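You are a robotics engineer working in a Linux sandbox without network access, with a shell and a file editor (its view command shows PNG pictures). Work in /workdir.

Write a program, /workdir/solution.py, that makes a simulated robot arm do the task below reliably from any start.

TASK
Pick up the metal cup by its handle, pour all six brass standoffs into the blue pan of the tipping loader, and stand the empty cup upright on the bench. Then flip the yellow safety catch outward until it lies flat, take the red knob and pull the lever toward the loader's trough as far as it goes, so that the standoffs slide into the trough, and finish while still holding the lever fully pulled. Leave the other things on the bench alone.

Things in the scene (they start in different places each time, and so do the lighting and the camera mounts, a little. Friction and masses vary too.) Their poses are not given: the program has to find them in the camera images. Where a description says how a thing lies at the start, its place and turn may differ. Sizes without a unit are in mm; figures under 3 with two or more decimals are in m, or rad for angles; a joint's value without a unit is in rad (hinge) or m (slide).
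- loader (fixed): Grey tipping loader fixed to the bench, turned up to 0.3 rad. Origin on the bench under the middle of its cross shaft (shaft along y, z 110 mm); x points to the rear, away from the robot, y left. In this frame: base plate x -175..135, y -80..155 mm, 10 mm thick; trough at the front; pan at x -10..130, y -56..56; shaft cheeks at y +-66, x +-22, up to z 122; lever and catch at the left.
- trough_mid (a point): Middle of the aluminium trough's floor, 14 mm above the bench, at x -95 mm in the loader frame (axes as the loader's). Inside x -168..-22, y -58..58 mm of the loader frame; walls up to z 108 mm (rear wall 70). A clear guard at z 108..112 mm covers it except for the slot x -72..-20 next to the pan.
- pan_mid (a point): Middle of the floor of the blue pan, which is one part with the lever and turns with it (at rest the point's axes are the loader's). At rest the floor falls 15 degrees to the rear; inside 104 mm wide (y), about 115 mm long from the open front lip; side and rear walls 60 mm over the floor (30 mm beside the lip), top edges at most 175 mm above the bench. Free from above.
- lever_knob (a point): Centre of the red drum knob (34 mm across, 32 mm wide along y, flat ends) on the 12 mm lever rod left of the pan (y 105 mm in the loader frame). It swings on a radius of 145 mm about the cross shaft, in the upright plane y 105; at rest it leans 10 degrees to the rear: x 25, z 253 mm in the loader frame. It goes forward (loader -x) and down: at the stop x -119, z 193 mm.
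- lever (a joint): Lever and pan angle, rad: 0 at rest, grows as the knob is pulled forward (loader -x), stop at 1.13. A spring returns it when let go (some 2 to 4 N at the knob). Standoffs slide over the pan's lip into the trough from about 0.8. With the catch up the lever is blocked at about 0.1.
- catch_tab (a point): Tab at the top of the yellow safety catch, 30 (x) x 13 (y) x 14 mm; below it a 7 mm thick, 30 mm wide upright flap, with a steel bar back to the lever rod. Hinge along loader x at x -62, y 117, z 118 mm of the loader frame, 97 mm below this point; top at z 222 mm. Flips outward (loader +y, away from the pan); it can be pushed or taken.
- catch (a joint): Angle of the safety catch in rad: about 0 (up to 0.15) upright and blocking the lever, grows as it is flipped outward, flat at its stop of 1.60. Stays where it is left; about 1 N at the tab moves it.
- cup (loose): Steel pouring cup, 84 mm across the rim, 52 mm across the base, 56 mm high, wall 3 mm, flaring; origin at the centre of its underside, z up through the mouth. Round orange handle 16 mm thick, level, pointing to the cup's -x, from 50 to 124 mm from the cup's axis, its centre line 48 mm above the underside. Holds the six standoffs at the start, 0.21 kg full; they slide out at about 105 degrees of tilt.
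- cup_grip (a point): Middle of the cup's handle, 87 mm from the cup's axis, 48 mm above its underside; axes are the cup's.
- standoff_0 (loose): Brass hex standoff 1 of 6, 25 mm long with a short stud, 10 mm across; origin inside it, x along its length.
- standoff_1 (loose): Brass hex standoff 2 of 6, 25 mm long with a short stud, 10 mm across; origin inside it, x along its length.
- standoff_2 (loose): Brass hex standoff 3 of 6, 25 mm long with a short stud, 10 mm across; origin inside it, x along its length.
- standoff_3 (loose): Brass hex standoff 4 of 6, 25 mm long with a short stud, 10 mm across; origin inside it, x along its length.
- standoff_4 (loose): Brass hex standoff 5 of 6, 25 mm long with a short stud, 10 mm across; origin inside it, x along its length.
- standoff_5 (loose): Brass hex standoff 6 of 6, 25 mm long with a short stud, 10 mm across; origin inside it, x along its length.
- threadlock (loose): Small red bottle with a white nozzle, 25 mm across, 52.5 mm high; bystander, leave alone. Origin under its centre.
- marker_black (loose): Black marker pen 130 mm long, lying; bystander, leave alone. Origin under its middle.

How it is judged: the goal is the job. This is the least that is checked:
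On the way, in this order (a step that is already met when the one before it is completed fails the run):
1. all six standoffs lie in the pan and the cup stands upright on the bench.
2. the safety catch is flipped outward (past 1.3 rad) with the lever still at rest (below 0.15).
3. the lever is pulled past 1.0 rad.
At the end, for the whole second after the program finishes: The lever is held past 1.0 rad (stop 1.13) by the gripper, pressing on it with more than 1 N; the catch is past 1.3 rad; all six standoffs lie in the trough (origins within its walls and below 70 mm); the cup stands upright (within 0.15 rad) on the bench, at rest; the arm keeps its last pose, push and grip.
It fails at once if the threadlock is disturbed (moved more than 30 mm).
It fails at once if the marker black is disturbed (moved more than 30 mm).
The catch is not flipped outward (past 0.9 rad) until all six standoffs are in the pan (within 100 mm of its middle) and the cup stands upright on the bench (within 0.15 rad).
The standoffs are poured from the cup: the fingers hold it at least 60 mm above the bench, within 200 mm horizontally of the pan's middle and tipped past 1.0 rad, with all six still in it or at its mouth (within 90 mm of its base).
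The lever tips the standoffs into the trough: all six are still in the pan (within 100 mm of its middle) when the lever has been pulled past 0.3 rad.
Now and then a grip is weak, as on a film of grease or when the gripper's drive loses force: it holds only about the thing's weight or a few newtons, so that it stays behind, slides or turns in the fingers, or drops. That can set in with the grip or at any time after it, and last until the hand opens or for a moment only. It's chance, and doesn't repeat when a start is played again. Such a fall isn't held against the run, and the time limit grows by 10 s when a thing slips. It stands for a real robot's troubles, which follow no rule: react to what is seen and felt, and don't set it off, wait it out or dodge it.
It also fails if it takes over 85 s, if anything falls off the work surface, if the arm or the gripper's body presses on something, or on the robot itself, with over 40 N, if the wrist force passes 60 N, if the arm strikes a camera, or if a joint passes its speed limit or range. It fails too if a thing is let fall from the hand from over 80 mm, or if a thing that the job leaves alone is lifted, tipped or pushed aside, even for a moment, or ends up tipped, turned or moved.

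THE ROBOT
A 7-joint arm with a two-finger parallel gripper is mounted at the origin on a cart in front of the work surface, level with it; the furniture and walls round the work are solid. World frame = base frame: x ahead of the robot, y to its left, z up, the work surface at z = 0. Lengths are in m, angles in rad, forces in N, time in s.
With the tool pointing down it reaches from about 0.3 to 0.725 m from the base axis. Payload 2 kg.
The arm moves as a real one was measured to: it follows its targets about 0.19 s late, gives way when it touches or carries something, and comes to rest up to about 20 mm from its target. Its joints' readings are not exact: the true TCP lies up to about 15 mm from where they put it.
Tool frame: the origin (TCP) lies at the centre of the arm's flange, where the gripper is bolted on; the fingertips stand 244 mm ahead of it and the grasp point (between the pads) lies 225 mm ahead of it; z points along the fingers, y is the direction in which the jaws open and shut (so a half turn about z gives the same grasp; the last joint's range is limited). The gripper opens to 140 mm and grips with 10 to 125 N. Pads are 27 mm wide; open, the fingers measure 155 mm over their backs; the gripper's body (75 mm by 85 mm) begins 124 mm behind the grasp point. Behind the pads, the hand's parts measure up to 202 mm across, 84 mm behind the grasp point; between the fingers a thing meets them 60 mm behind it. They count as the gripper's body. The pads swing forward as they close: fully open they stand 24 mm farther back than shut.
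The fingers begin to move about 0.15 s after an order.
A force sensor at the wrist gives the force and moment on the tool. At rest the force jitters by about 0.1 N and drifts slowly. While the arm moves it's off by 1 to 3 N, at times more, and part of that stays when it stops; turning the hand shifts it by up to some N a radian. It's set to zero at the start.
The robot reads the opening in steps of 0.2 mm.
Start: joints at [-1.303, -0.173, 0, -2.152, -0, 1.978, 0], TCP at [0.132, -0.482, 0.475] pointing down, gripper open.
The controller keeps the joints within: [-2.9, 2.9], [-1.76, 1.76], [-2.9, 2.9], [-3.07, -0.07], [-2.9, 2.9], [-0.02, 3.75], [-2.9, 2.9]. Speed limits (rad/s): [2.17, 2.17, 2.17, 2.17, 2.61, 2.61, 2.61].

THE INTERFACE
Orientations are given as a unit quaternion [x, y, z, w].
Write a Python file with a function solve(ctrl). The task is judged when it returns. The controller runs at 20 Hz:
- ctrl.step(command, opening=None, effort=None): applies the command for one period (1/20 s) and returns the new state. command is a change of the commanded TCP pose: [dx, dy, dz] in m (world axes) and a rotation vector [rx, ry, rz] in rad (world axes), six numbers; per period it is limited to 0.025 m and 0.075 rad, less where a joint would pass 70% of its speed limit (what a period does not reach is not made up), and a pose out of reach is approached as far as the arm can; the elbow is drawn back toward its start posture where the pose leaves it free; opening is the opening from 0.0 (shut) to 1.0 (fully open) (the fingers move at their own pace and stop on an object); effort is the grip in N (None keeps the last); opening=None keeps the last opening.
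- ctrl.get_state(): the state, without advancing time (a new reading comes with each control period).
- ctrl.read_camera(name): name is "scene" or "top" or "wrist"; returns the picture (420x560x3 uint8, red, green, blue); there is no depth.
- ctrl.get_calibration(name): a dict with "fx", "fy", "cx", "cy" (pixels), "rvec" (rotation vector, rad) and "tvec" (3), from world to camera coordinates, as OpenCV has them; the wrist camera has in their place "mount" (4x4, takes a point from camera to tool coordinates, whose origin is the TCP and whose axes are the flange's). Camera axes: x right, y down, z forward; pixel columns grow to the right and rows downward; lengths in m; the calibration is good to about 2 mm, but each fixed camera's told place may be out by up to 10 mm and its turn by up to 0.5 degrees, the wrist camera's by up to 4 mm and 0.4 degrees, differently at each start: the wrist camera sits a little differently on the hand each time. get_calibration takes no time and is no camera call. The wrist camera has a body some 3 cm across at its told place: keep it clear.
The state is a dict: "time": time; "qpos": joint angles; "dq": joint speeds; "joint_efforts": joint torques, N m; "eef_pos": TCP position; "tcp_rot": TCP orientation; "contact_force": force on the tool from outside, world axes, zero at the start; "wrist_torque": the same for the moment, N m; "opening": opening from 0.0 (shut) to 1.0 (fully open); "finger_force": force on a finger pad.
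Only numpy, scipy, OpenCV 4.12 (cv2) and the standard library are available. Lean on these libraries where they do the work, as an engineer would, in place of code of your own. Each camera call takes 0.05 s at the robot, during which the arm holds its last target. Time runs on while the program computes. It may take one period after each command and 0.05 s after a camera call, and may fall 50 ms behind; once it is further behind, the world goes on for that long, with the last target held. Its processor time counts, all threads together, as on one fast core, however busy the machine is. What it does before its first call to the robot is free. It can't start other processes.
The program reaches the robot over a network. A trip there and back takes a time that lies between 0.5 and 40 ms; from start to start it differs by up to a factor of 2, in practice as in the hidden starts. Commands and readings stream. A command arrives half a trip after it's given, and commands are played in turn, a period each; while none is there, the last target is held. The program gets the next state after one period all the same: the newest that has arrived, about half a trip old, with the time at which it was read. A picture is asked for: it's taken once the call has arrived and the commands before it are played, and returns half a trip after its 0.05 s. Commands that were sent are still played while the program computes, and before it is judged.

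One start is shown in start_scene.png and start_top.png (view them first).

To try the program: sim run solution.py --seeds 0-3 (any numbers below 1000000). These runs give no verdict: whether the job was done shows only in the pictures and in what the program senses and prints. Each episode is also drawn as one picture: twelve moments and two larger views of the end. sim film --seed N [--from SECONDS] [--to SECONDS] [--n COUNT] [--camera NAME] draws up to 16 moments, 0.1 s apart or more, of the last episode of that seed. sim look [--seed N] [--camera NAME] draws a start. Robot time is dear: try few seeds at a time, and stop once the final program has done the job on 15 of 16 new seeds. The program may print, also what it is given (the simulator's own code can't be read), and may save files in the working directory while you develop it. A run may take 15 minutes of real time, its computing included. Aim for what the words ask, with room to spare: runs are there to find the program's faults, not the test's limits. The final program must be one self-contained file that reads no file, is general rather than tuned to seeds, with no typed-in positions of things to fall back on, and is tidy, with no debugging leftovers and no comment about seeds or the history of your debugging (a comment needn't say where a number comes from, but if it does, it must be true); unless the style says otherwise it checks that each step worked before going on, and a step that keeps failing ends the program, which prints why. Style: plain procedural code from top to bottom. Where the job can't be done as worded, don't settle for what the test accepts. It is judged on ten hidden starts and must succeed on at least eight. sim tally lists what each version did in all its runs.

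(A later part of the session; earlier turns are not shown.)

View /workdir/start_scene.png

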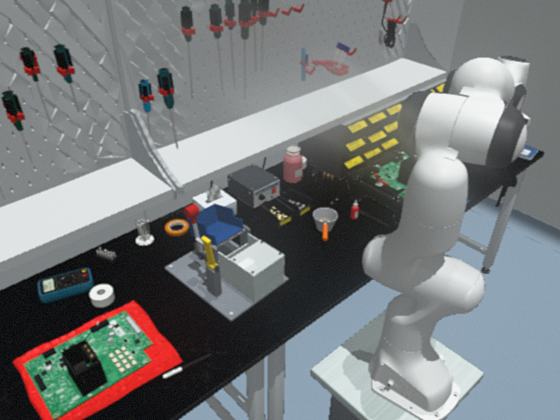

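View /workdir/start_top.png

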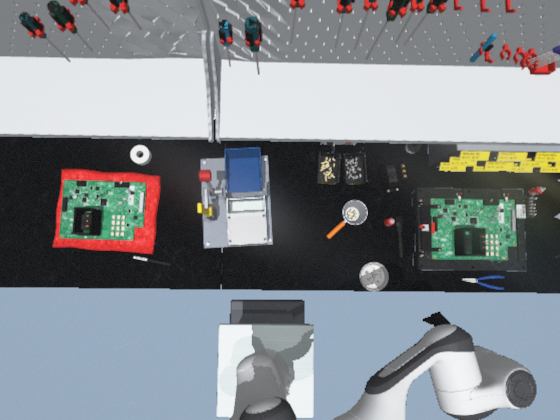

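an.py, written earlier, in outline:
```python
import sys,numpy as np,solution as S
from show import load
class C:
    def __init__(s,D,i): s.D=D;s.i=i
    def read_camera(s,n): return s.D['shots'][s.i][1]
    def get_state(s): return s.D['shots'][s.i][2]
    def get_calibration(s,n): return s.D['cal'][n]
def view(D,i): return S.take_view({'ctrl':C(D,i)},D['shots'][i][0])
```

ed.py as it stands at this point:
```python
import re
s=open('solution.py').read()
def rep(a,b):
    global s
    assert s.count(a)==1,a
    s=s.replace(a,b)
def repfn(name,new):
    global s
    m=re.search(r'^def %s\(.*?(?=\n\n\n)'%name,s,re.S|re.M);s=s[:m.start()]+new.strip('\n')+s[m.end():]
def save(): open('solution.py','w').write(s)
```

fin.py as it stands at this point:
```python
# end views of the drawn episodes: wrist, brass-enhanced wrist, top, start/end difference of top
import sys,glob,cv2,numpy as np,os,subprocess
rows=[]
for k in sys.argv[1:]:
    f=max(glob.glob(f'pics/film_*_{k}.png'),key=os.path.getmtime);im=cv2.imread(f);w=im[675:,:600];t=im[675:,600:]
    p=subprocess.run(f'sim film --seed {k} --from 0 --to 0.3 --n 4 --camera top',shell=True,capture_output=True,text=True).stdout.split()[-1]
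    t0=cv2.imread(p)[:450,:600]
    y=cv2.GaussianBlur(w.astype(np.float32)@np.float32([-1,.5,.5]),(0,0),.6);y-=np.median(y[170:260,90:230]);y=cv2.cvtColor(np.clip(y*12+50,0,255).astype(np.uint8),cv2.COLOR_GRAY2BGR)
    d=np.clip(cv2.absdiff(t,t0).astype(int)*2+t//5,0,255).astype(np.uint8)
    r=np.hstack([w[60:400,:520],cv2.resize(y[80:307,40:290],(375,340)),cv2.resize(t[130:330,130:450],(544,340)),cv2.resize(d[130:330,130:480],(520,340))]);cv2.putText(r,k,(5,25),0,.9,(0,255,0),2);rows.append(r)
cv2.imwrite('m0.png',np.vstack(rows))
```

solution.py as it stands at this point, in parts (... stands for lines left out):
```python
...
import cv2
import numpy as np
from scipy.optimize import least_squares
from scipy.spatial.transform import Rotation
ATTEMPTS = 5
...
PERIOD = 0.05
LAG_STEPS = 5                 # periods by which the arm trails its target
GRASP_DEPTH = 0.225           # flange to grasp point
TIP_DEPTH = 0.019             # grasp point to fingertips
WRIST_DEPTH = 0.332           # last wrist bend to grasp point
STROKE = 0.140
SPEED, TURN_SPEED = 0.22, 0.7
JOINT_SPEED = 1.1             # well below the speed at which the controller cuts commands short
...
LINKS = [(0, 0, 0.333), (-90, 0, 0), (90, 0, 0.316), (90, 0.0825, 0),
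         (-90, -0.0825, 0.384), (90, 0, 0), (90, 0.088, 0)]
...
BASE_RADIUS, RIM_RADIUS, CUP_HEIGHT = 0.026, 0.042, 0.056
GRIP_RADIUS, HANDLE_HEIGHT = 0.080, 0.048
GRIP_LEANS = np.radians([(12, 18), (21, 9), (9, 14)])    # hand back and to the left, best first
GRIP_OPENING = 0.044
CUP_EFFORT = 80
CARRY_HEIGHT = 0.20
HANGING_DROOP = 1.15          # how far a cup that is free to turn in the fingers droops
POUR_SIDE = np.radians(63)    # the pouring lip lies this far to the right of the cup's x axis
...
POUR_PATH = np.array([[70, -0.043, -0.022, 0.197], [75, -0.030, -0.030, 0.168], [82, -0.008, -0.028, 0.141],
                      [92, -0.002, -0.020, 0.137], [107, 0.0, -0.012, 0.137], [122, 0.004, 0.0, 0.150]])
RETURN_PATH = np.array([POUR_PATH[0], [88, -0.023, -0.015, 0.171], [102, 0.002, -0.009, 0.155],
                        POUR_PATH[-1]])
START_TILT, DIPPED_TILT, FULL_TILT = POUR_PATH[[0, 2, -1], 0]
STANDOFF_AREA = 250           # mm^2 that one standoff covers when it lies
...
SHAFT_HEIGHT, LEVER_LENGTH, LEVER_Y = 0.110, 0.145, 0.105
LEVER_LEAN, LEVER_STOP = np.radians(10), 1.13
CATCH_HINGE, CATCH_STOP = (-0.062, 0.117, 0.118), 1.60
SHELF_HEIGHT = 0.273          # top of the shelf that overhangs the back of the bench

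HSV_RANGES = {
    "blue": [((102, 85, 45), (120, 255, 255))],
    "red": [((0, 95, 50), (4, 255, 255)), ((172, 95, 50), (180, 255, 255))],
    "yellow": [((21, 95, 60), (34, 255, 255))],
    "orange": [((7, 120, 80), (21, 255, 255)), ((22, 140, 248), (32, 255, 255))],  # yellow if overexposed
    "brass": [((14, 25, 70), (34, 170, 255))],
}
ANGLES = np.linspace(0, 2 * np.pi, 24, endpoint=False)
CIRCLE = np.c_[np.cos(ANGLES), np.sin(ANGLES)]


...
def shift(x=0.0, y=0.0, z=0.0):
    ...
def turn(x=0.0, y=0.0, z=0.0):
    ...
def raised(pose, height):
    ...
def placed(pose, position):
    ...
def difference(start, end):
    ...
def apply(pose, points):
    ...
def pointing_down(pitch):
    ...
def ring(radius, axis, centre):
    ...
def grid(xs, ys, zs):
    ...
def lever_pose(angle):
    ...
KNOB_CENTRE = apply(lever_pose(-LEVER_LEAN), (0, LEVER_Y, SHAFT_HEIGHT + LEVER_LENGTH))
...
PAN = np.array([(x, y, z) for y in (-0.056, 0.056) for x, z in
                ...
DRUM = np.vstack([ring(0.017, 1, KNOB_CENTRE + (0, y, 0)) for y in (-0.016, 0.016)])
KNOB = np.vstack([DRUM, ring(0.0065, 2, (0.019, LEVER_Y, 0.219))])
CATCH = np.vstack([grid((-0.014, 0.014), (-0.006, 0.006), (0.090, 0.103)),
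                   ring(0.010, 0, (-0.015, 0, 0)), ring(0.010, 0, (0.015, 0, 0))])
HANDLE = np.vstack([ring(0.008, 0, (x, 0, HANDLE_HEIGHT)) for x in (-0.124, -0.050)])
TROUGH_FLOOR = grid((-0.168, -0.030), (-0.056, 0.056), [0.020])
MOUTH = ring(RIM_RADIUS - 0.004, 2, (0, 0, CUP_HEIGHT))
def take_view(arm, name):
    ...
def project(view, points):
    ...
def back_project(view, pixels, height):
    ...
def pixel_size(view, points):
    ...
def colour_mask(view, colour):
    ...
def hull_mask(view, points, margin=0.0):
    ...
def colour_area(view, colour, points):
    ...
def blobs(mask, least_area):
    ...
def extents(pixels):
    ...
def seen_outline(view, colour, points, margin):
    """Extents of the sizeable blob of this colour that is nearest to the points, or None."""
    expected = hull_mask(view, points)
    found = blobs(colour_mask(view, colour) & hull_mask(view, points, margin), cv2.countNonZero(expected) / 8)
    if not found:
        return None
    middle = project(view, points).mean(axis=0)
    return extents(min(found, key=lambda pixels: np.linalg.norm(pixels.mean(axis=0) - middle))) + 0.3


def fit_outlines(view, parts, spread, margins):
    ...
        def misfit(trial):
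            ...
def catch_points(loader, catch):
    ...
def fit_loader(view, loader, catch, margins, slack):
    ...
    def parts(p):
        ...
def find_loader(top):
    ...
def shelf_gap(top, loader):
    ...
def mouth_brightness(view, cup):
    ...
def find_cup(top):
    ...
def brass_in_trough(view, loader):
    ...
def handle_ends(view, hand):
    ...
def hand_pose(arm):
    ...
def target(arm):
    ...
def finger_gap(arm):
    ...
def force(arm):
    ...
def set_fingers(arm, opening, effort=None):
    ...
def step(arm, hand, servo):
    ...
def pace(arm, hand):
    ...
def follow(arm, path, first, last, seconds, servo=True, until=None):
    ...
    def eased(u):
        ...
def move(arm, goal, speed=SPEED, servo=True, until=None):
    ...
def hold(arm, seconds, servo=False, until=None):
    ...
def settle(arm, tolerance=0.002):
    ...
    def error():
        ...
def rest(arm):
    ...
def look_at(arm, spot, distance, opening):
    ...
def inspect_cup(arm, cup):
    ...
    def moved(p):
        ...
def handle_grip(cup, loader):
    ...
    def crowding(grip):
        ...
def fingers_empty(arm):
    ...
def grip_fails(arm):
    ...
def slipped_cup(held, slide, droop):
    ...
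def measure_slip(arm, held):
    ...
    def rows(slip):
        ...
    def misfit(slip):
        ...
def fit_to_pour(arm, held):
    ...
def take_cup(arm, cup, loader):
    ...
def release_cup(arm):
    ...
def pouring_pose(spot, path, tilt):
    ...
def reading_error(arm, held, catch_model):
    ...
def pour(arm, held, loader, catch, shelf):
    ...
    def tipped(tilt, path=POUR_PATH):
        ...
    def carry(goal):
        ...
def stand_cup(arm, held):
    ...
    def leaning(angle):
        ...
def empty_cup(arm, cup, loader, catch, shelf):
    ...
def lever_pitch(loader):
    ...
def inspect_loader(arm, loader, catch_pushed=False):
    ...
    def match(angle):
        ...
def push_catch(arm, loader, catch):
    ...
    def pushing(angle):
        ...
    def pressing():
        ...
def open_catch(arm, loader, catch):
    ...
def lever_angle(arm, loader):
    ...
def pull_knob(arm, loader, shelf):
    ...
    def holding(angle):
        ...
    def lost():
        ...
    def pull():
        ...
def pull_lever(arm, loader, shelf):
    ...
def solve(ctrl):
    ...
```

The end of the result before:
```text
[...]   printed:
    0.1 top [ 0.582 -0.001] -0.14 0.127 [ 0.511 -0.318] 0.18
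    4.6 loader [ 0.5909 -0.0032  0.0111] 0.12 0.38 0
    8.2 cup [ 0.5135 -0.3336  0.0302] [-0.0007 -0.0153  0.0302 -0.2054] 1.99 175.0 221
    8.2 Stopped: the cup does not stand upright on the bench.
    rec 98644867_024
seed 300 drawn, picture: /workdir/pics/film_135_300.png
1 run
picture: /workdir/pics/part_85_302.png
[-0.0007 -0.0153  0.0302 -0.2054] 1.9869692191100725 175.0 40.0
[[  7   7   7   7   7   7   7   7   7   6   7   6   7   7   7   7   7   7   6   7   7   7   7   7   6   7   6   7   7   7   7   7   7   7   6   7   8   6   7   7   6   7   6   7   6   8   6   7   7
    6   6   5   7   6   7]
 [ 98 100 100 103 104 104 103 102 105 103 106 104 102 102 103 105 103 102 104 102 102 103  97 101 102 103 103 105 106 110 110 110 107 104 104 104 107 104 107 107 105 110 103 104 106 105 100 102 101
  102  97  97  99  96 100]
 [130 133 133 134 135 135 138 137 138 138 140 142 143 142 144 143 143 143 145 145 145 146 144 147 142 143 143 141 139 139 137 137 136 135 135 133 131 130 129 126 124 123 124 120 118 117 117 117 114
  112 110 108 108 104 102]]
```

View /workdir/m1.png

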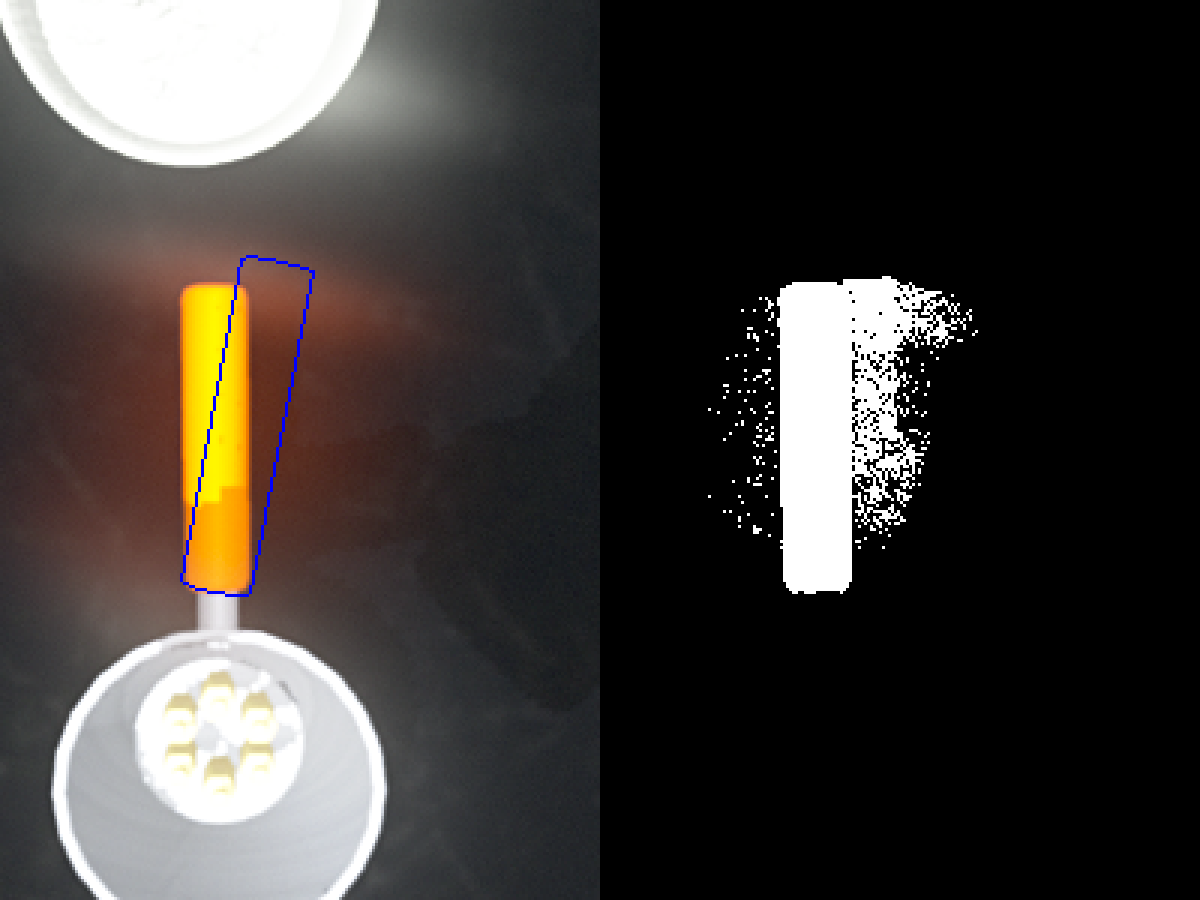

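```bash
cd /workdir; cat stress.py | head -30; cat > an11.py <<'E'
from an import *
import cv2
np.set_printoptions(precision=1)
base=S.HSV_RANGES['orange'][1]
def lim(h): S.HSV_RANGES['orange']=[((h,120,80),(21,255,255)),base]
worst={h:[] for h in(7,9,10,11,12)};de={h:[] for h in worst}
for k in range(25):
    D=load(k);lim(10);cup=S.find_cup(view(D,0))
    for i,(n,_,s) in enumerate(D['shots']):
        if n!='wrist': continue
        v=view(D,i);H=hand(s)
        if .8<s['opening']<.9:
            r={}
            for h in worst:
                lim(h);mv=lambda p:cup@S.shift(*p[:3])@S.turn(z=p[3])
                p,m=S.fit_outlines(v,lambda p:[('orange',S.apply(mv(p),S.HANDLE))],(.05,.05,.008,.5),(.07,.03,.008));worst[h].append((m,p[2]*1e3,k))
        if .06<s['opening']<.13:
            lim(7);e0=S.handle_ends(v,H)
            for h in worst: lim(h);de[h].append(S.handle_ends(v,H)-e0)
for h in worst:
    w=np.array(worst[h]);d=np.array(de[h]);print(h,'n',len(w),'misfit max %.2f (rec %d) med %.2f'%(w[:,0].max(),w[w[:,0].argmax(),2],np.median(w[:,0])),'z',w[:,1].min().round(1),np.median(w[:,1]).round(1),w[:,1].max().round(1),'rec24',w[-1,:2],'ends change',d.min(0),d.max(0))
E
python3 an11.py
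```

View /workdir/pics/part_85_302.png

```text
from an import *
import pickle,cv2
def hazy(v,h):
    v=dict(v);v['rgb']=(v['rgb']*(1-h/255)+h).astype(np.uint8);v['hsv']=cv2.cvtColor(v['rgb'],cv2.COLOR_RGB2HSV);return v
class C2:
    def __init__(s,D): s.D=D
    def read_camera(s,n): return s.D['im'][n]
    def get_calibration(s,n): return s.D['cal'][n]
cases=[]
for s in list(range(71))+[100]:
    top=S.take_view({'ctrl':C2(pickle.load(open(f'st/s{s}.pkl','rb')))},'top');L=S.find_loader(top);c=S.find_cup(top);g=S.shelf_gap(top,L)
    cases.append((s,L[0,3],L[1,3],np.arctan2(L[1,0],L[0,0]),c[0,3],c[1,3],np.arctan2(c[1,0],c[0,0])))
    try:
        t=hazy(top,25);L2=S.find_loader(t);c2=S.find_cup(t);e=[abs(L2-L)[:2,3].max()*1e3,abs(c2-c)[:2,3].max()*1e3,abs(S.shelf_gap(t,L2)-g)*1e3]
        if max(e)>6: print('top',s,np.array(e))
    except RuntimeError as e: print('top',s,e)
np.save('cases.npy',cases)
for k in(5,7,9,10,11,12,13,14,18,19):
    D=load(k);L0=S.find_loader(view(D,0));o=[]
    for i,(n,im,s) in enumerate(D['shots']):
        if n=='wrist' and s['opening']>.95:
            for h in(0,50):
                v=hazy(view(D,i),h);ca=max(np.linspace(0,1.6,9),key=lambda a:S.colour_area(v,'yellow',S.catch_points(L0,a)))
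                L,ca,m=S.fit_loader(v,L0,ca,(.04,.015,.006),.01);o.append('%s %.2f %.1f %d|'%((L[:3,3]*1e3).round().astype(int),ca,m,S.colour_area(v,'brass',S.apply(L,S.PAN))))
            L0=L
    E=[tuple(S.handle_ends(hazy(view(D,i),h),hand(s)).astype(int).tolist()) for i,(n,im,s) in enumerate(D['shots']) if n=='wrist' and .07<s['opening']<.1 for h in (0,40)]
    print(k,*o[:6]);print('    ',sorted(set(E)))
7 n 46 misfit max inf (rec 16) med 0.31 z -763.2 1.4 30.2 rec24 [ 2.  30.2] ends change [0. 0.] [0. 0.]
9 n 46 misfit max inf (rec 16) med 0.33 z -763.2 0.3 6.4 rec24 [0.3 2.7] ends change [ 0. -1.] [1. 0.]
10 n 46 misfit max inf (rec 16) med 0.33 z -763.0 -0.4 5.9 rec24 [0.3 0.7] ends change [ 0. -1.] [1. 0.]
11 n 46 misfit max inf (rec 16) med 0.34 z -767.3 -1.5 4.2 rec24 [ 0.5 -2.2] ends change [ 0. -1.] [1. 0.]
12 n 46 misfit max inf (rec 16) med 0.34 z -767.3 -2.8 3.0 rec24 [ 0.5 -3.1] ends change [ 0. -1.] [2. 0.]
```

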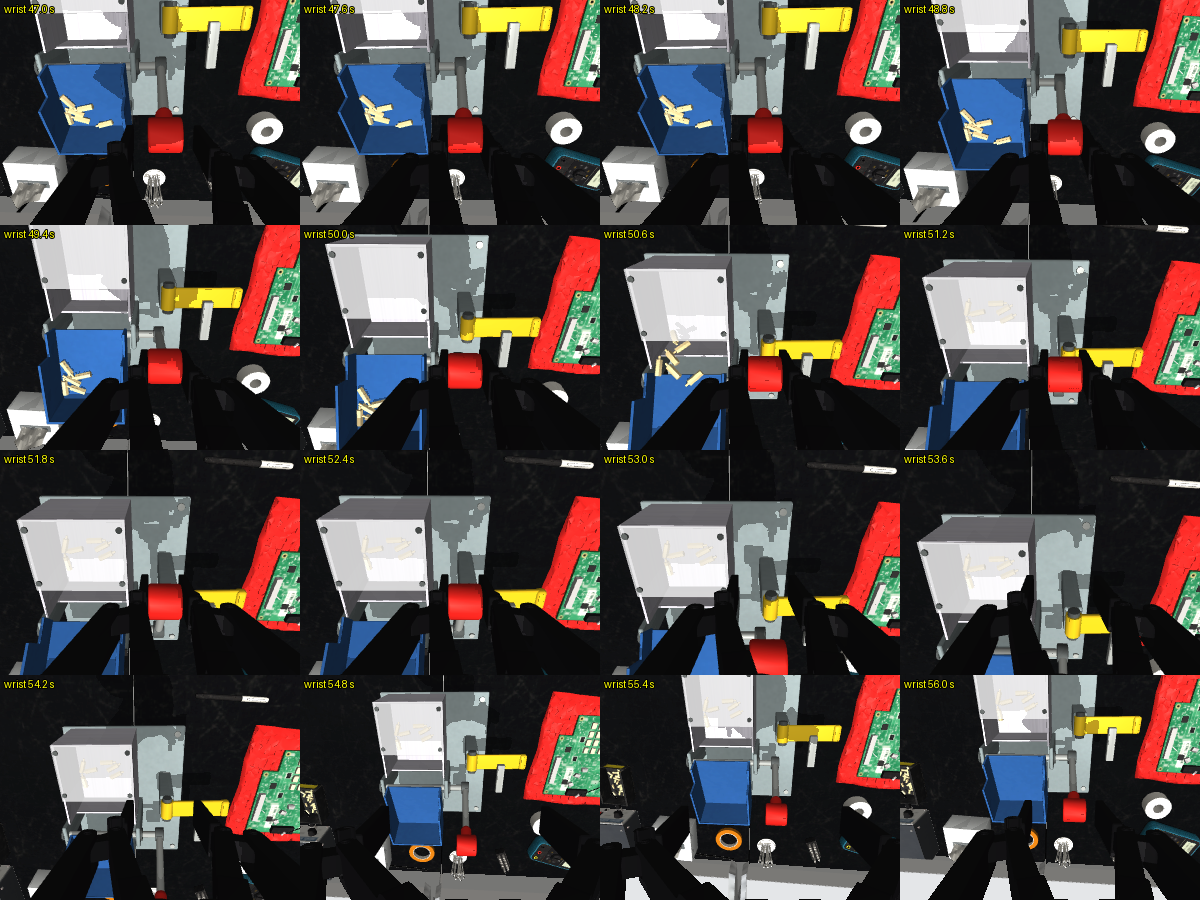

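```bash
cd /workdir; cp solution_dev.py solution.py; python3 - <<'E'
from ed import *
rep('"orange": [((7, 120, 80)','"orange": [((10, 120, 80)')
save()
E
cp solution.py solution_dev.py; cp cases.npy cases_old.npy; python3 stress.py | grep -E '^top'; python3 -c "
import numpy as np;print(abs(np.load('cases.npy')-np.load('cases_old.npy')).max(0).round(4))"; cat solution_dev.py wrap.py > dev.py; sim run dev.py --seeds 300,302; sim tally | tail -2
```

```text
top 42 [16.6  0.7 17. ]
[0.     0.     0.     0.     0.0013 0.0017 0.0206]
seed 300: ran (58.64 s)
  peaks (forces smoothed over 0.04 s; joint_speed as a share of its limit): {'wrist_N': 12.6, 'joint_speed': 0.51}
  printed:
    0.1 top [ 0.582 -0.001] -0.14 0.127 [ 0.511 -0.318] 0.18
    4.6 loader [ 0.5909 -0.0032  0.0111] 0.12 0.38 0
    8.2 cup [ 0.5169 -0.3227  0.0007] [ 0.0046 -0.0052  0.0007 -0.0029] 0.27 183.0 259
    13.2 The grip on the handle did not hold.
    15.0 cup [ 0.5166 -0.3207  0.0022] [0.0001 0.002  0.0016 0.0043] 0.27 192.0 232
    23.2 sight [-0.0062 -0.0057 -0.0064] 0.47
    35.2 down [-0.0024 -0.0029 -0.0001] [-1.84703029  0.57131046  3.67620347]
    38.1 cup [ 0.5136 -0.3216  0.0013] [-0.0031 -0.0003 -0.0009  0.0177] 0.22 187.0 0
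    41.7 loader [ 0.5914 -0.0029  0.011 ] 0.13 0.39 1063
    46.2 catch [-1.8  0.8  5.4] [-0.0587  0.1913  0.117 ]
    48.8 loader [ 0.5923 -0.0027  0.0112] 1.57 0.36 1052
    57.2 pull 3.8576574087579982 9.806001240822962 0.030552000000000003 51.01836025714874
    57.3 knob [ 0.0008  0.0028 -0.0097] 0.47 1.1835606550173217 856
    57.3 Done: the standoffs are in the trough and the lever is held at its stop.
    rec 98644867_025
seed 302: ran (54.33 s, 0.05 s of it while the program computed)
  peaks (forces smoothed over 0.04 s; joint_speed as a share of its limit): {'wrist_N': 13.27, 'joint_speed': 0.54}
  printed:
    0.1 top [0.579 0.102] 0.05 0.14400000000000002 [ 0.536 -0.367] 0.02
    5.0 loader [0.5756 0.1026 0.0123] 0.09 0.36 0
    9.1 cup [ 5.267e-01 -3.720e-01 -3.000e-04] [-0.0092 -0.0049 -0.0003 -0.0071] 0.36 154.0 442
    17.6 sight [-0.0052 -0.005  -0.0108] 0.39
    30.0 down [-0.0024 -0.0026  0.0003] [-2.18645916  1.46497473  2.26369079]
    32.9 cup [ 0.5247 -0.3732 -0.0011] [-0.002  -0.0012 -0.0007  0.0196] 0.43 139.0 0
    37.2 loader [0.5764 0.1021 0.0126] 0.09 0.35 922
    41.8 catch [-1.1  0.4  5.6] [-0.0592  0.1908  0.1153]
    44.3 loader [0.5772 0.1025 0.0119] 1.62 0.4 928
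    52.8 pull 4.1579776278873775 10.364364829496918 0.030324 53.017516136169434
    52.9 knob [-0.0146 -0.0018  0.0091] 2.54 1.1360016841925955 1433
    53.0 Done: the standoffs are in the trough and the lever is held at its stop.
    rec 95620648_026
seed 300 drawn, picture: /workdir/pics/film_137_300.png
seed 302 drawn, picture: /workdir/pics/film_137_302.png
2 run
version 21, dev.py: 2 runs, on seeds 300,302; peak wrist force 13 N, highest fall 67 mm, largest shift of a thing to be left alone 0 mm
The program as it stands hasn't run.
```

```bash
cd /workdir; cat > an12.py <<'E'
from an import *
import cv2
S.rest=S.move=lambda *a:None;np.set_printoptions(precision=4)
ims=[];ms=[]
for k in(26,25,9,10,11,12,13,14,18,19):
    D=load(k);L=S.find_loader(view(D,0));S.print=lambda *a:None
    i=[i for i,(n,_,s) in enumerate(D['shots']) if n=='wrist' and s['opening']>.95][-1];v=view(D,i);S.look_at=lambda *a:v
    L,_,_=S.inspect_loader(None,L,True);S.print=print;i=len(D['shots'])-2
    if not .18<D['shots'][i][2]['opening']<.26:i+=1
    print(k,end=' ');S.lever_angle({'ctrl':C(D,i)},L);v=view(D,i)
    ims.append(v['rgb'][210:370,230:400,::-1]);ms.append(cv2.cvtColor(S.colour_mask(v,'red'),8)[210:370,230:400])
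    if k==26: V=v
cv2.imwrite('m1.png',cv2.resize(np.vstack([np.hstack(ims[:5]),np.hstack(ms[:5]),np.hstack(ims[5:]),np.hstack(ms[5:])]),None,fx=2,fy=2,interpolation=0))
print(V['hsv'][285,255:375:4].T)
E
python3 an12.py
```

View /workdir/m1.png

```text
26 knob [-0.0146 -0.0017  0.0092] 2.54 1.1358535160825358 1433
25 knob [ 0.0008  0.0029 -0.0096] 0.47 1.1834529869112933 856
9 knob [ 0.0027  0.003  -0.0102] 0.8 1.1793999838200286 1280
10 knob [ 0.0003  0.004  -0.0131] 0.43 1.2067338388955104 1333
11 knob [-0.0014  0.0039 -0.0144] 1.01 1.2207483492057738 1826
12 knob [ 0.0015  0.0044 -0.0126] 0.47 1.1990281910079539 1501
13 knob [-0.0002  0.0036 -0.0135] 0.48 1.2110897040835964 1481
14 knob [ 0.0023  0.006  -0.0181] 0.55 1.2311118681980053 1471
18 knob [ 0.0055  0.0039 -0.0105] 0.98 1.1703009866111507 1461
19 knob [ 0.0033  0.0024 -0.0102] 0.67 1.177399246560158 972
[[  0 174 176 177 176 177   1   1   1   2   1   1   1   1   2   2   2   2   2   2   2   2   2   6   5   8   9   9   8  12]
 [ 50  58  71  93  94 136 229 226 232 236 235 235 230 236 242 244 241 244 248 242 248 247 229 179 159 179 146 131 143 109]
 [ 61  62  61  63  65  71 238 240 239 238 237 237 237 236 234 234 234 233 232 232 230 228 155  50  45  40  42  37  34  35]]
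```

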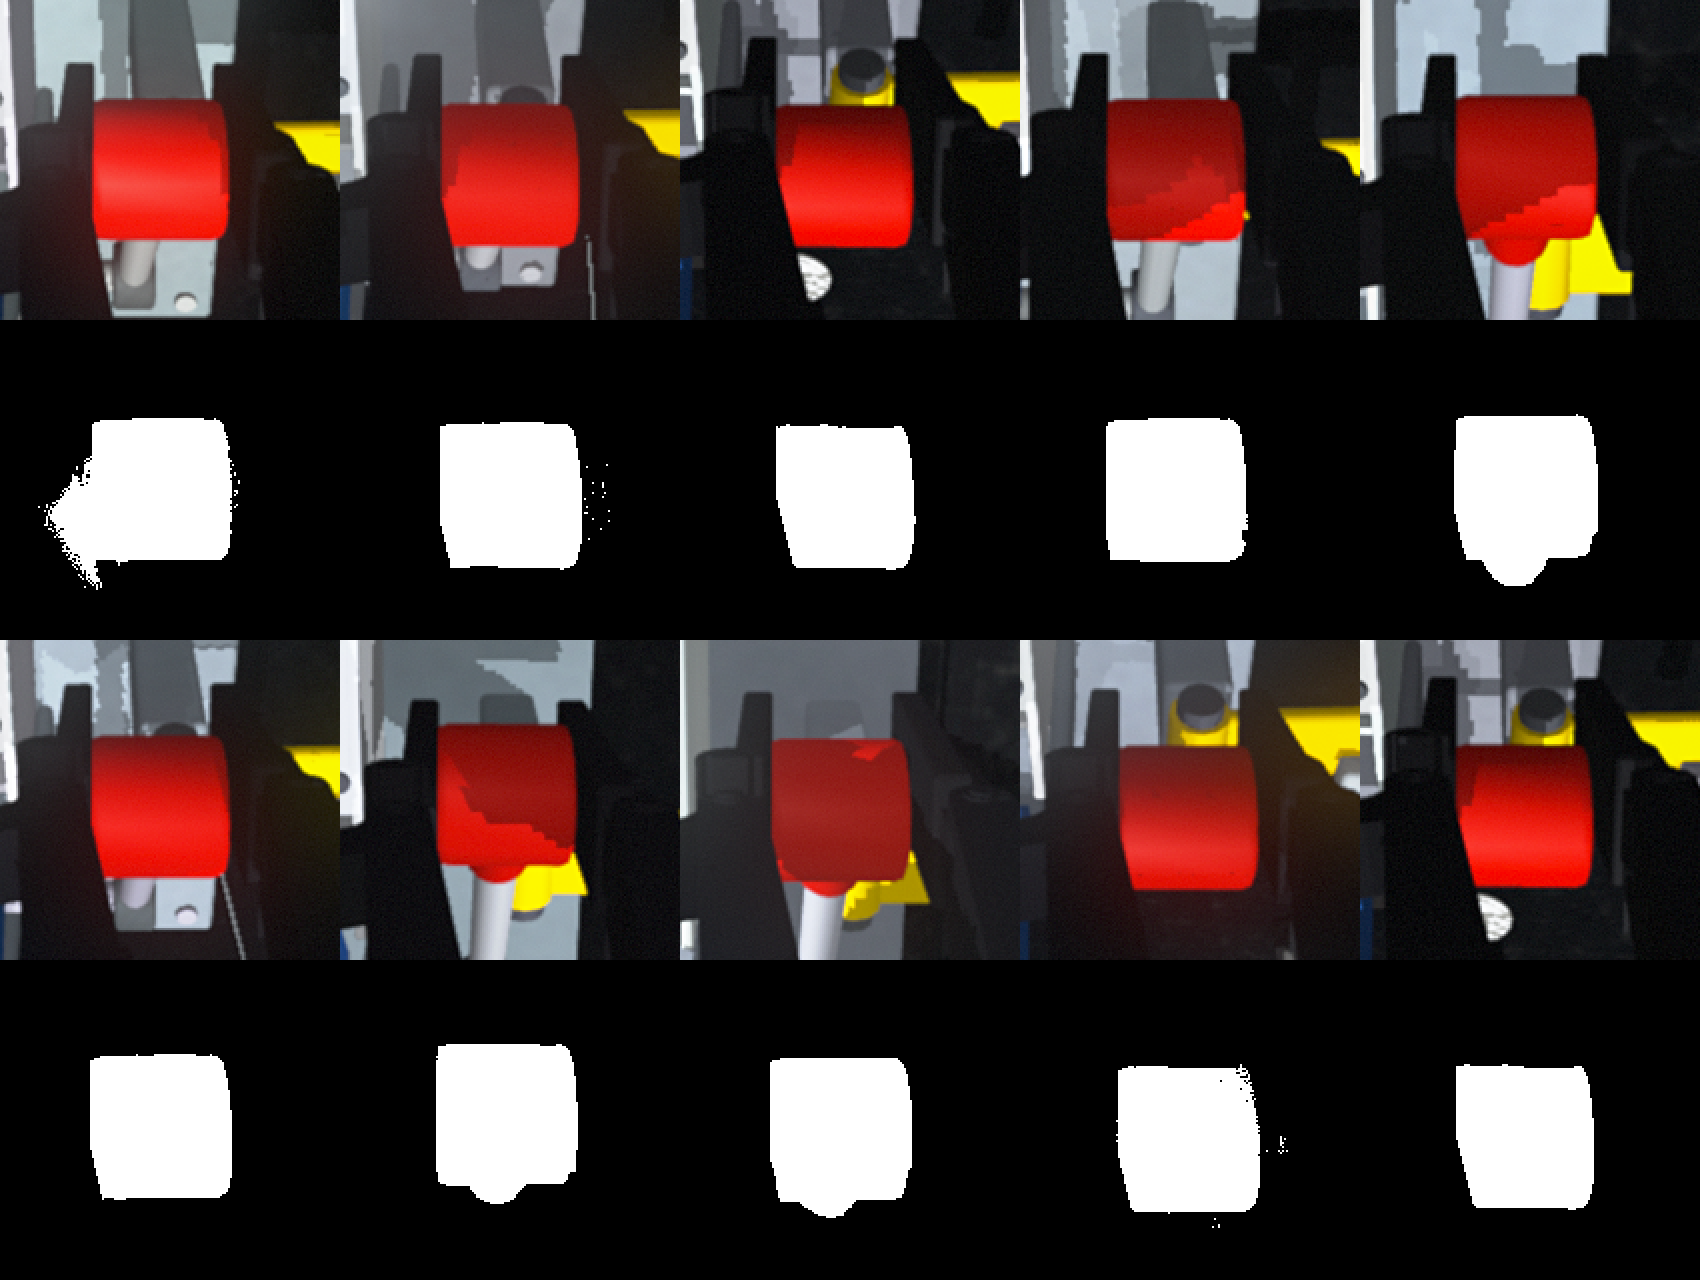

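```bash
cd /workdir; cp solution_dev.py solution.py; cat > an13.py <<'E'
from an import *
import pickle
S.rest=S.move=lambda *a:None;R=[];S.print=lambda *a:None
fo=S.fit_outlines;last=[0]
def f(*a): r=fo(*a);last[0]=r[1];return r
S.fit_outlines=f
for k in(5,7,9,10,11,12,13,14,18,19,20,21,22,23,24,25,26):
    D=load(k);L=S.find_loader(view(D,0));cup=S.find_cup(view(D,0));n=0
    for i,(nm,im,s) in enumerate(D['shots']):
        if nm!='wrist': continue
        v=view(D,i);S.look_at=lambda *a:v
        if s['opening']>.95: L,ca,_=S.inspect_loader(None,L,n>1 and k<20 or n>1 and k>24);n+=1;R.append((0,k,*L[:3,3]*1e3,ca*100,last[0]))
        elif .8<s['opening']<.9: cup,_=S.inspect_cup(None,cup);R.append((1,k,*cup[:3,3]*1e3,cup[1,0]*100,last[0]))
        elif .18<s['opening']<.26: a=S.lever_angle({'ctrl':C(D,i)},L);R.append((2,k,0,0,0,a*100,last[0]))
np.save(sys.argv[1],R)
E
python3 an13.py ra.npy; python3 - <<'E'
from ed import *
rep('''    return extents(min(found, key=lambda pixels: np.linalg.norm(pixels.mean(axis=0) - middle))) + 0.3
''','''    blob = min(found, key=lambda pixels: np.linalg.norm(pixels.mean(axis=0) - middle))
    columns, rows = blob.astype(int).T
    chroma = np.ptp(view["rgb"][rows, columns], axis=1)
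    return extents(blob[chroma > np.median(chroma) / 3]) + 0.3    # without the halo of a bright part
''')
save()
E
python3 an13.py rb.npy; python3 - <<'E'
import numpy as np;np.set_printoptions(precision=2,suppress=True,linewidth=200)
a,b=np.load('ra.npy'),np.load('rb.npy')
for t,n in enumerate(('loader','cup','knob')):
    m=a[:,0]==t;d=(b-a)[m,2:6];print(n,m.sum(),'mean',d.mean(0),'max',abs(d).max(0),'misfit max',a[m,6].max(),b[m,6].max(),'med',np.median(a[m,6]),np.median(b[m,6]))
print(b[b[:,0]==2][:,[1,5,6]].T)
E
python3 stress.py | grep -E '^top'; python3 -c "
import numpy as np;print(abs(np.load('cases.npy')-np.load('cases_old.npy')).max(0).round(4))"
```

```text
loader 43 mean [ 0.18  0.04 -0.66  0.69] max [0.6  0.85 7.48 5.81] misfit max 1.117981913197454 0.8383467225460493 med 0.4641637611960192 0.5251560680824241
cup 34 mean [ 0.02 -0.07 -0.57 -0.07] max [0.24 0.45 2.13 0.51] misfit max 0.4422823259356363 0.4504382468929151 med 0.31396491957583805 0.32665604583088026
knob 16 mean [0.   0.   0.   0.92] max [0.   0.   0.   6.24] misfit max 2.5398745025024994 0.7674566629781623 med 0.6012601491744363 0.6076423316759332
[[  5.     7.     9.    10.    11.    12.    13.    14.    18.    18.    19.    19.    25.    25.    26.    26.  ]
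 [117.77 118.69 118.13 120.81 122.23 120.41 120.88 122.1  117.07 116.98 117.87 117.93 119.   119.   119.84 119.83]
 [  0.49   0.31   0.77   0.31   0.71   0.67   0.44   0.46   0.61   0.6    0.69   0.73   0.68   0.68   0.34   0.34]]
top 42 [16.7  0.7 17. ]
[0.     0.001  0.0006 0.0101 0.0013 0.0017 0.0206]
```

```bash
cd /workdir; python3 -c "
import numpy as np;np.set_printoptions(precision=2,suppress=True);a,b=np.load('ra.npy'),np.load('rb.npy');m=(a[:,0]==0)&(abs(a-b)[:,4]>2.5);print(np.c_[a[m][:,[1,4,6]],b[m][:,[4,6]]])"; cp solution.py solution_dev.py; grep -v '# DEV' solution_dev.py > solution.py; md5sum solution.py; awk 'length>110' solution.py; sim run solution.py --seeds 400-403 | grep -v drawn; python3 fin.py 400 401 402 403
```

View /workdir/m0.png

```text
[[20.   17.17  1.12  9.69  0.55]]
b8bb8e50662b5260c0d9935b99d9d237  solution.py
seed 400: ran (53.45 s)
  peaks (forces smoothed over 0.04 s; joint_speed as a share of its limit): {'wrist_N': 12.23, 'joint_speed': 0.51}
  printed:
    Done: the standoffs are in the trough and the lever is held at its stop.
seed 401: ran (50.55 s)
  peaks (forces smoothed over 0.04 s; joint_speed as a share of its limit): {'wrist_N': 10.59, 'joint_speed': 0.49}
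  printed:
    Done: the standoffs are in the trough and the lever is held at its stop.
seed 402: ran (51.74 s)
  peaks (forces smoothed over 0.04 s; joint_speed as a share of its limit): {'wrist_N': 12.07, 'joint_speed': 0.51}
  printed:
    Done: the standoffs are in the trough and the lever is held at its stop.
seed 403: ran (53.13 s)
  peaks (forces smoothed over 0.04 s; joint_speed as a share of its limit): {'wrist_N': 10.9, 'joint_speed': 0.51}
  printed:
    Done: the standoffs are in the trough and the lever is held at its stop.
4 run
```

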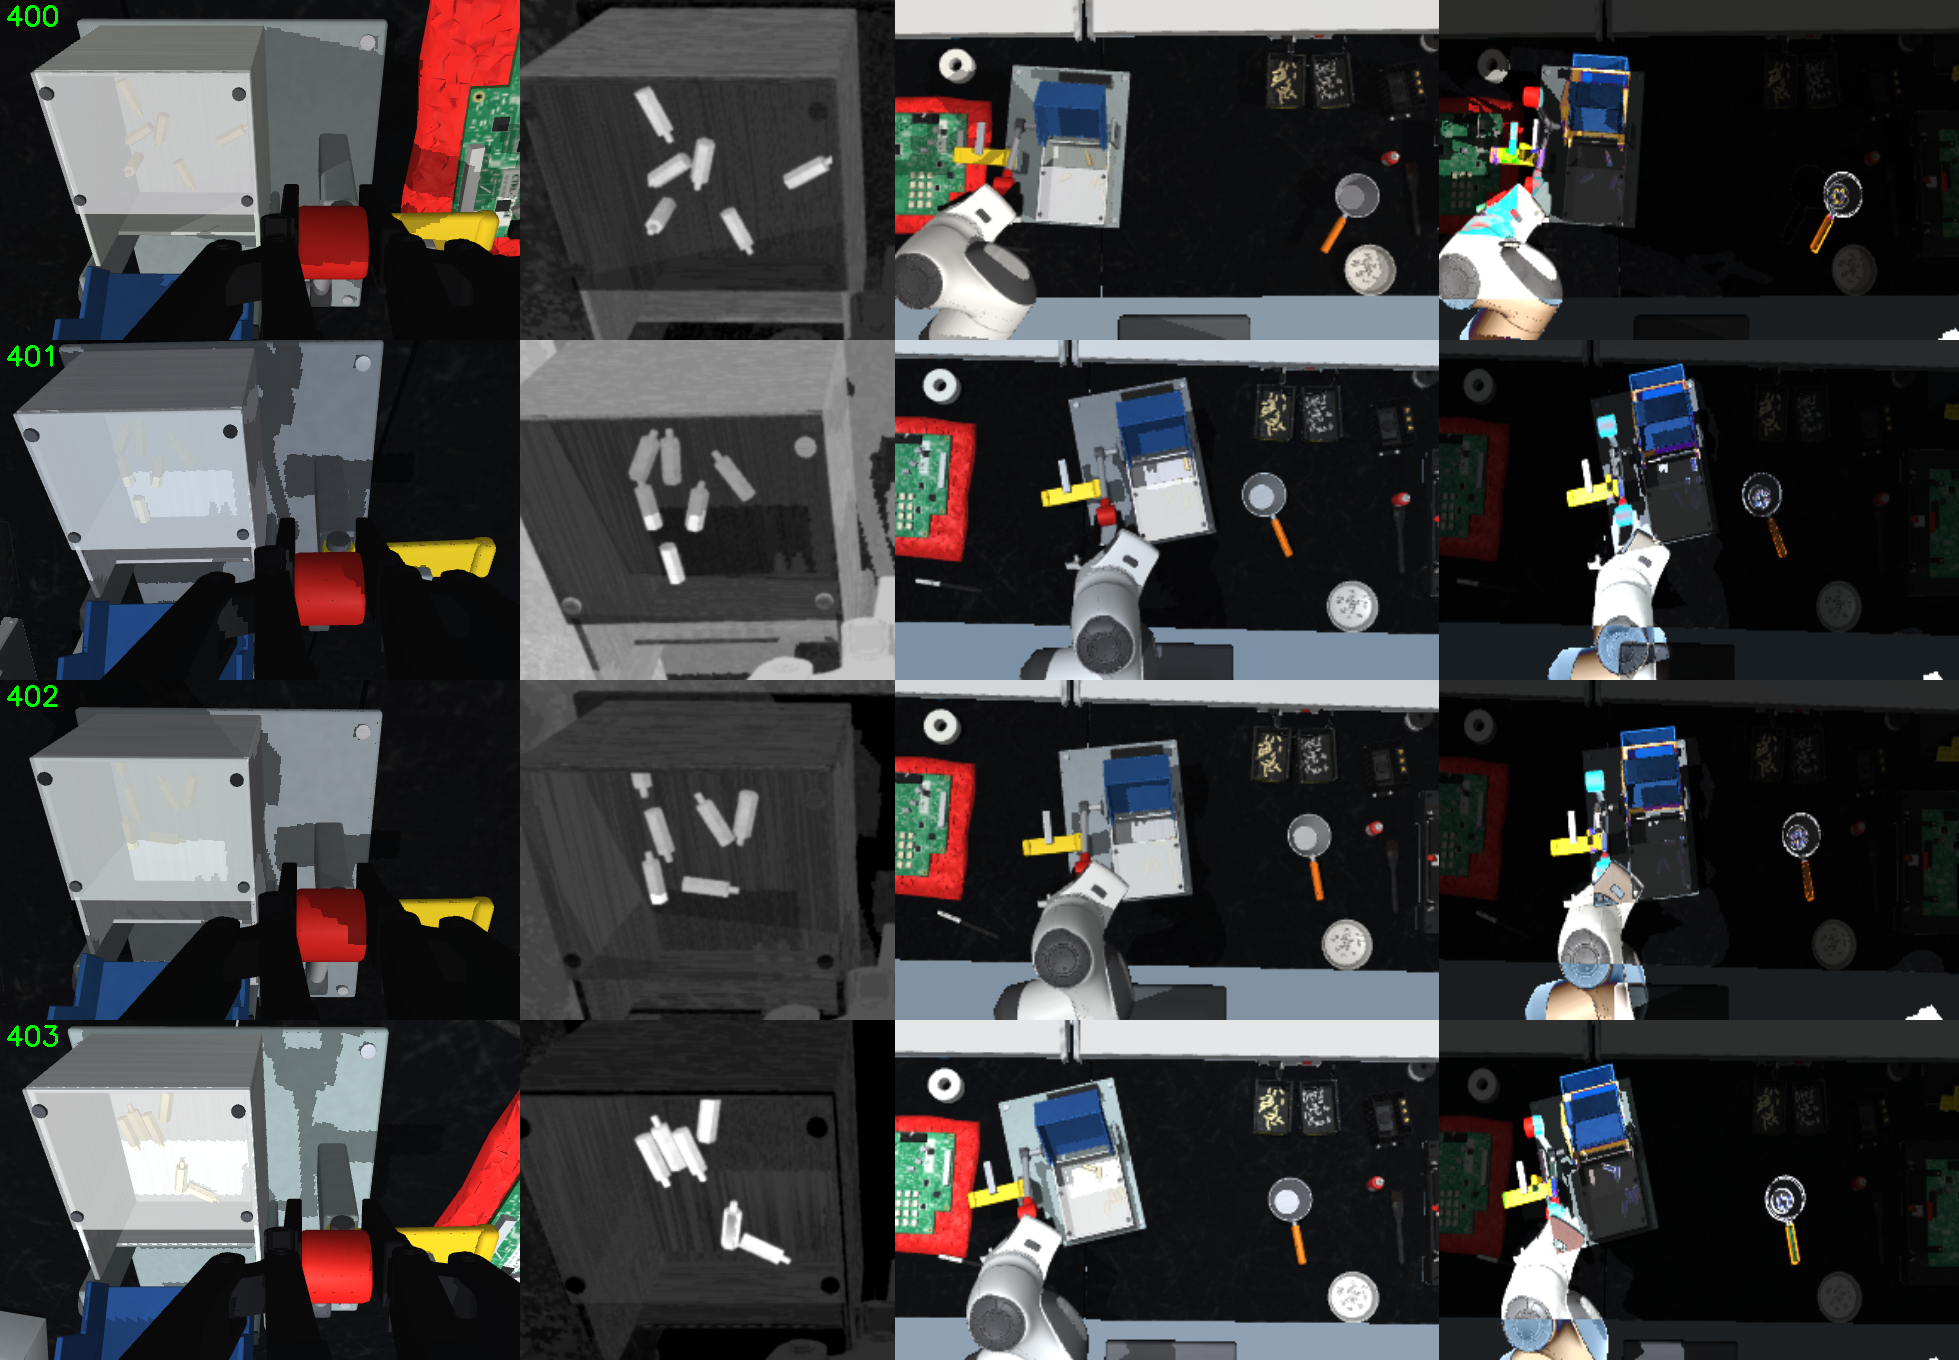

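```bash
cd /workdir; sim run solution.py --seeds 404-407 | grep -v drawn; sim tally | tail -1; python3 fin.py 404 405 406 407
```

View /workdir/m0.png

```text
seed 404: ran (51.66 s)
  peaks (forces smoothed over 0.04 s; joint_speed as a share of its limit): {'wrist_N': 17.28, 'joint_speed': 0.53}
  printed:
    Done: the standoffs are in the trough and the lever is held at its stop.
seed 405: ran (52.4 s)
  peaks (forces smoothed over 0.04 s; joint_speed as a share of its limit): {'wrist_N': 11.57, 'joint_speed': 0.5}
  printed:
    Done: the standoffs are in the trough and the lever is held at its stop.
seed 406: ran (52.98 s)
  peaks (forces smoothed over 0.04 s; joint_speed as a share of its limit): {'wrist_N': 13.64, 'joint_speed': 0.54}
  printed:
    Done: the standoffs are in the trough and the lever is held at its stop.
seed 407: ran (11.01 s)
  peaks (forces smoothed over 0.04 s; joint_speed as a share of its limit): {'wrist_N': 24.58, 'joint_speed': 0.41}
  printed:
    Stopped: the hand stays 15 mm from where it should be.
4 run
version 22, solution.py as it stands: 8 runs, on seeds 400-407; peak wrist force 25 N, highest fall 78 mm, largest shift of a thing to be left alone 0 mm
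```

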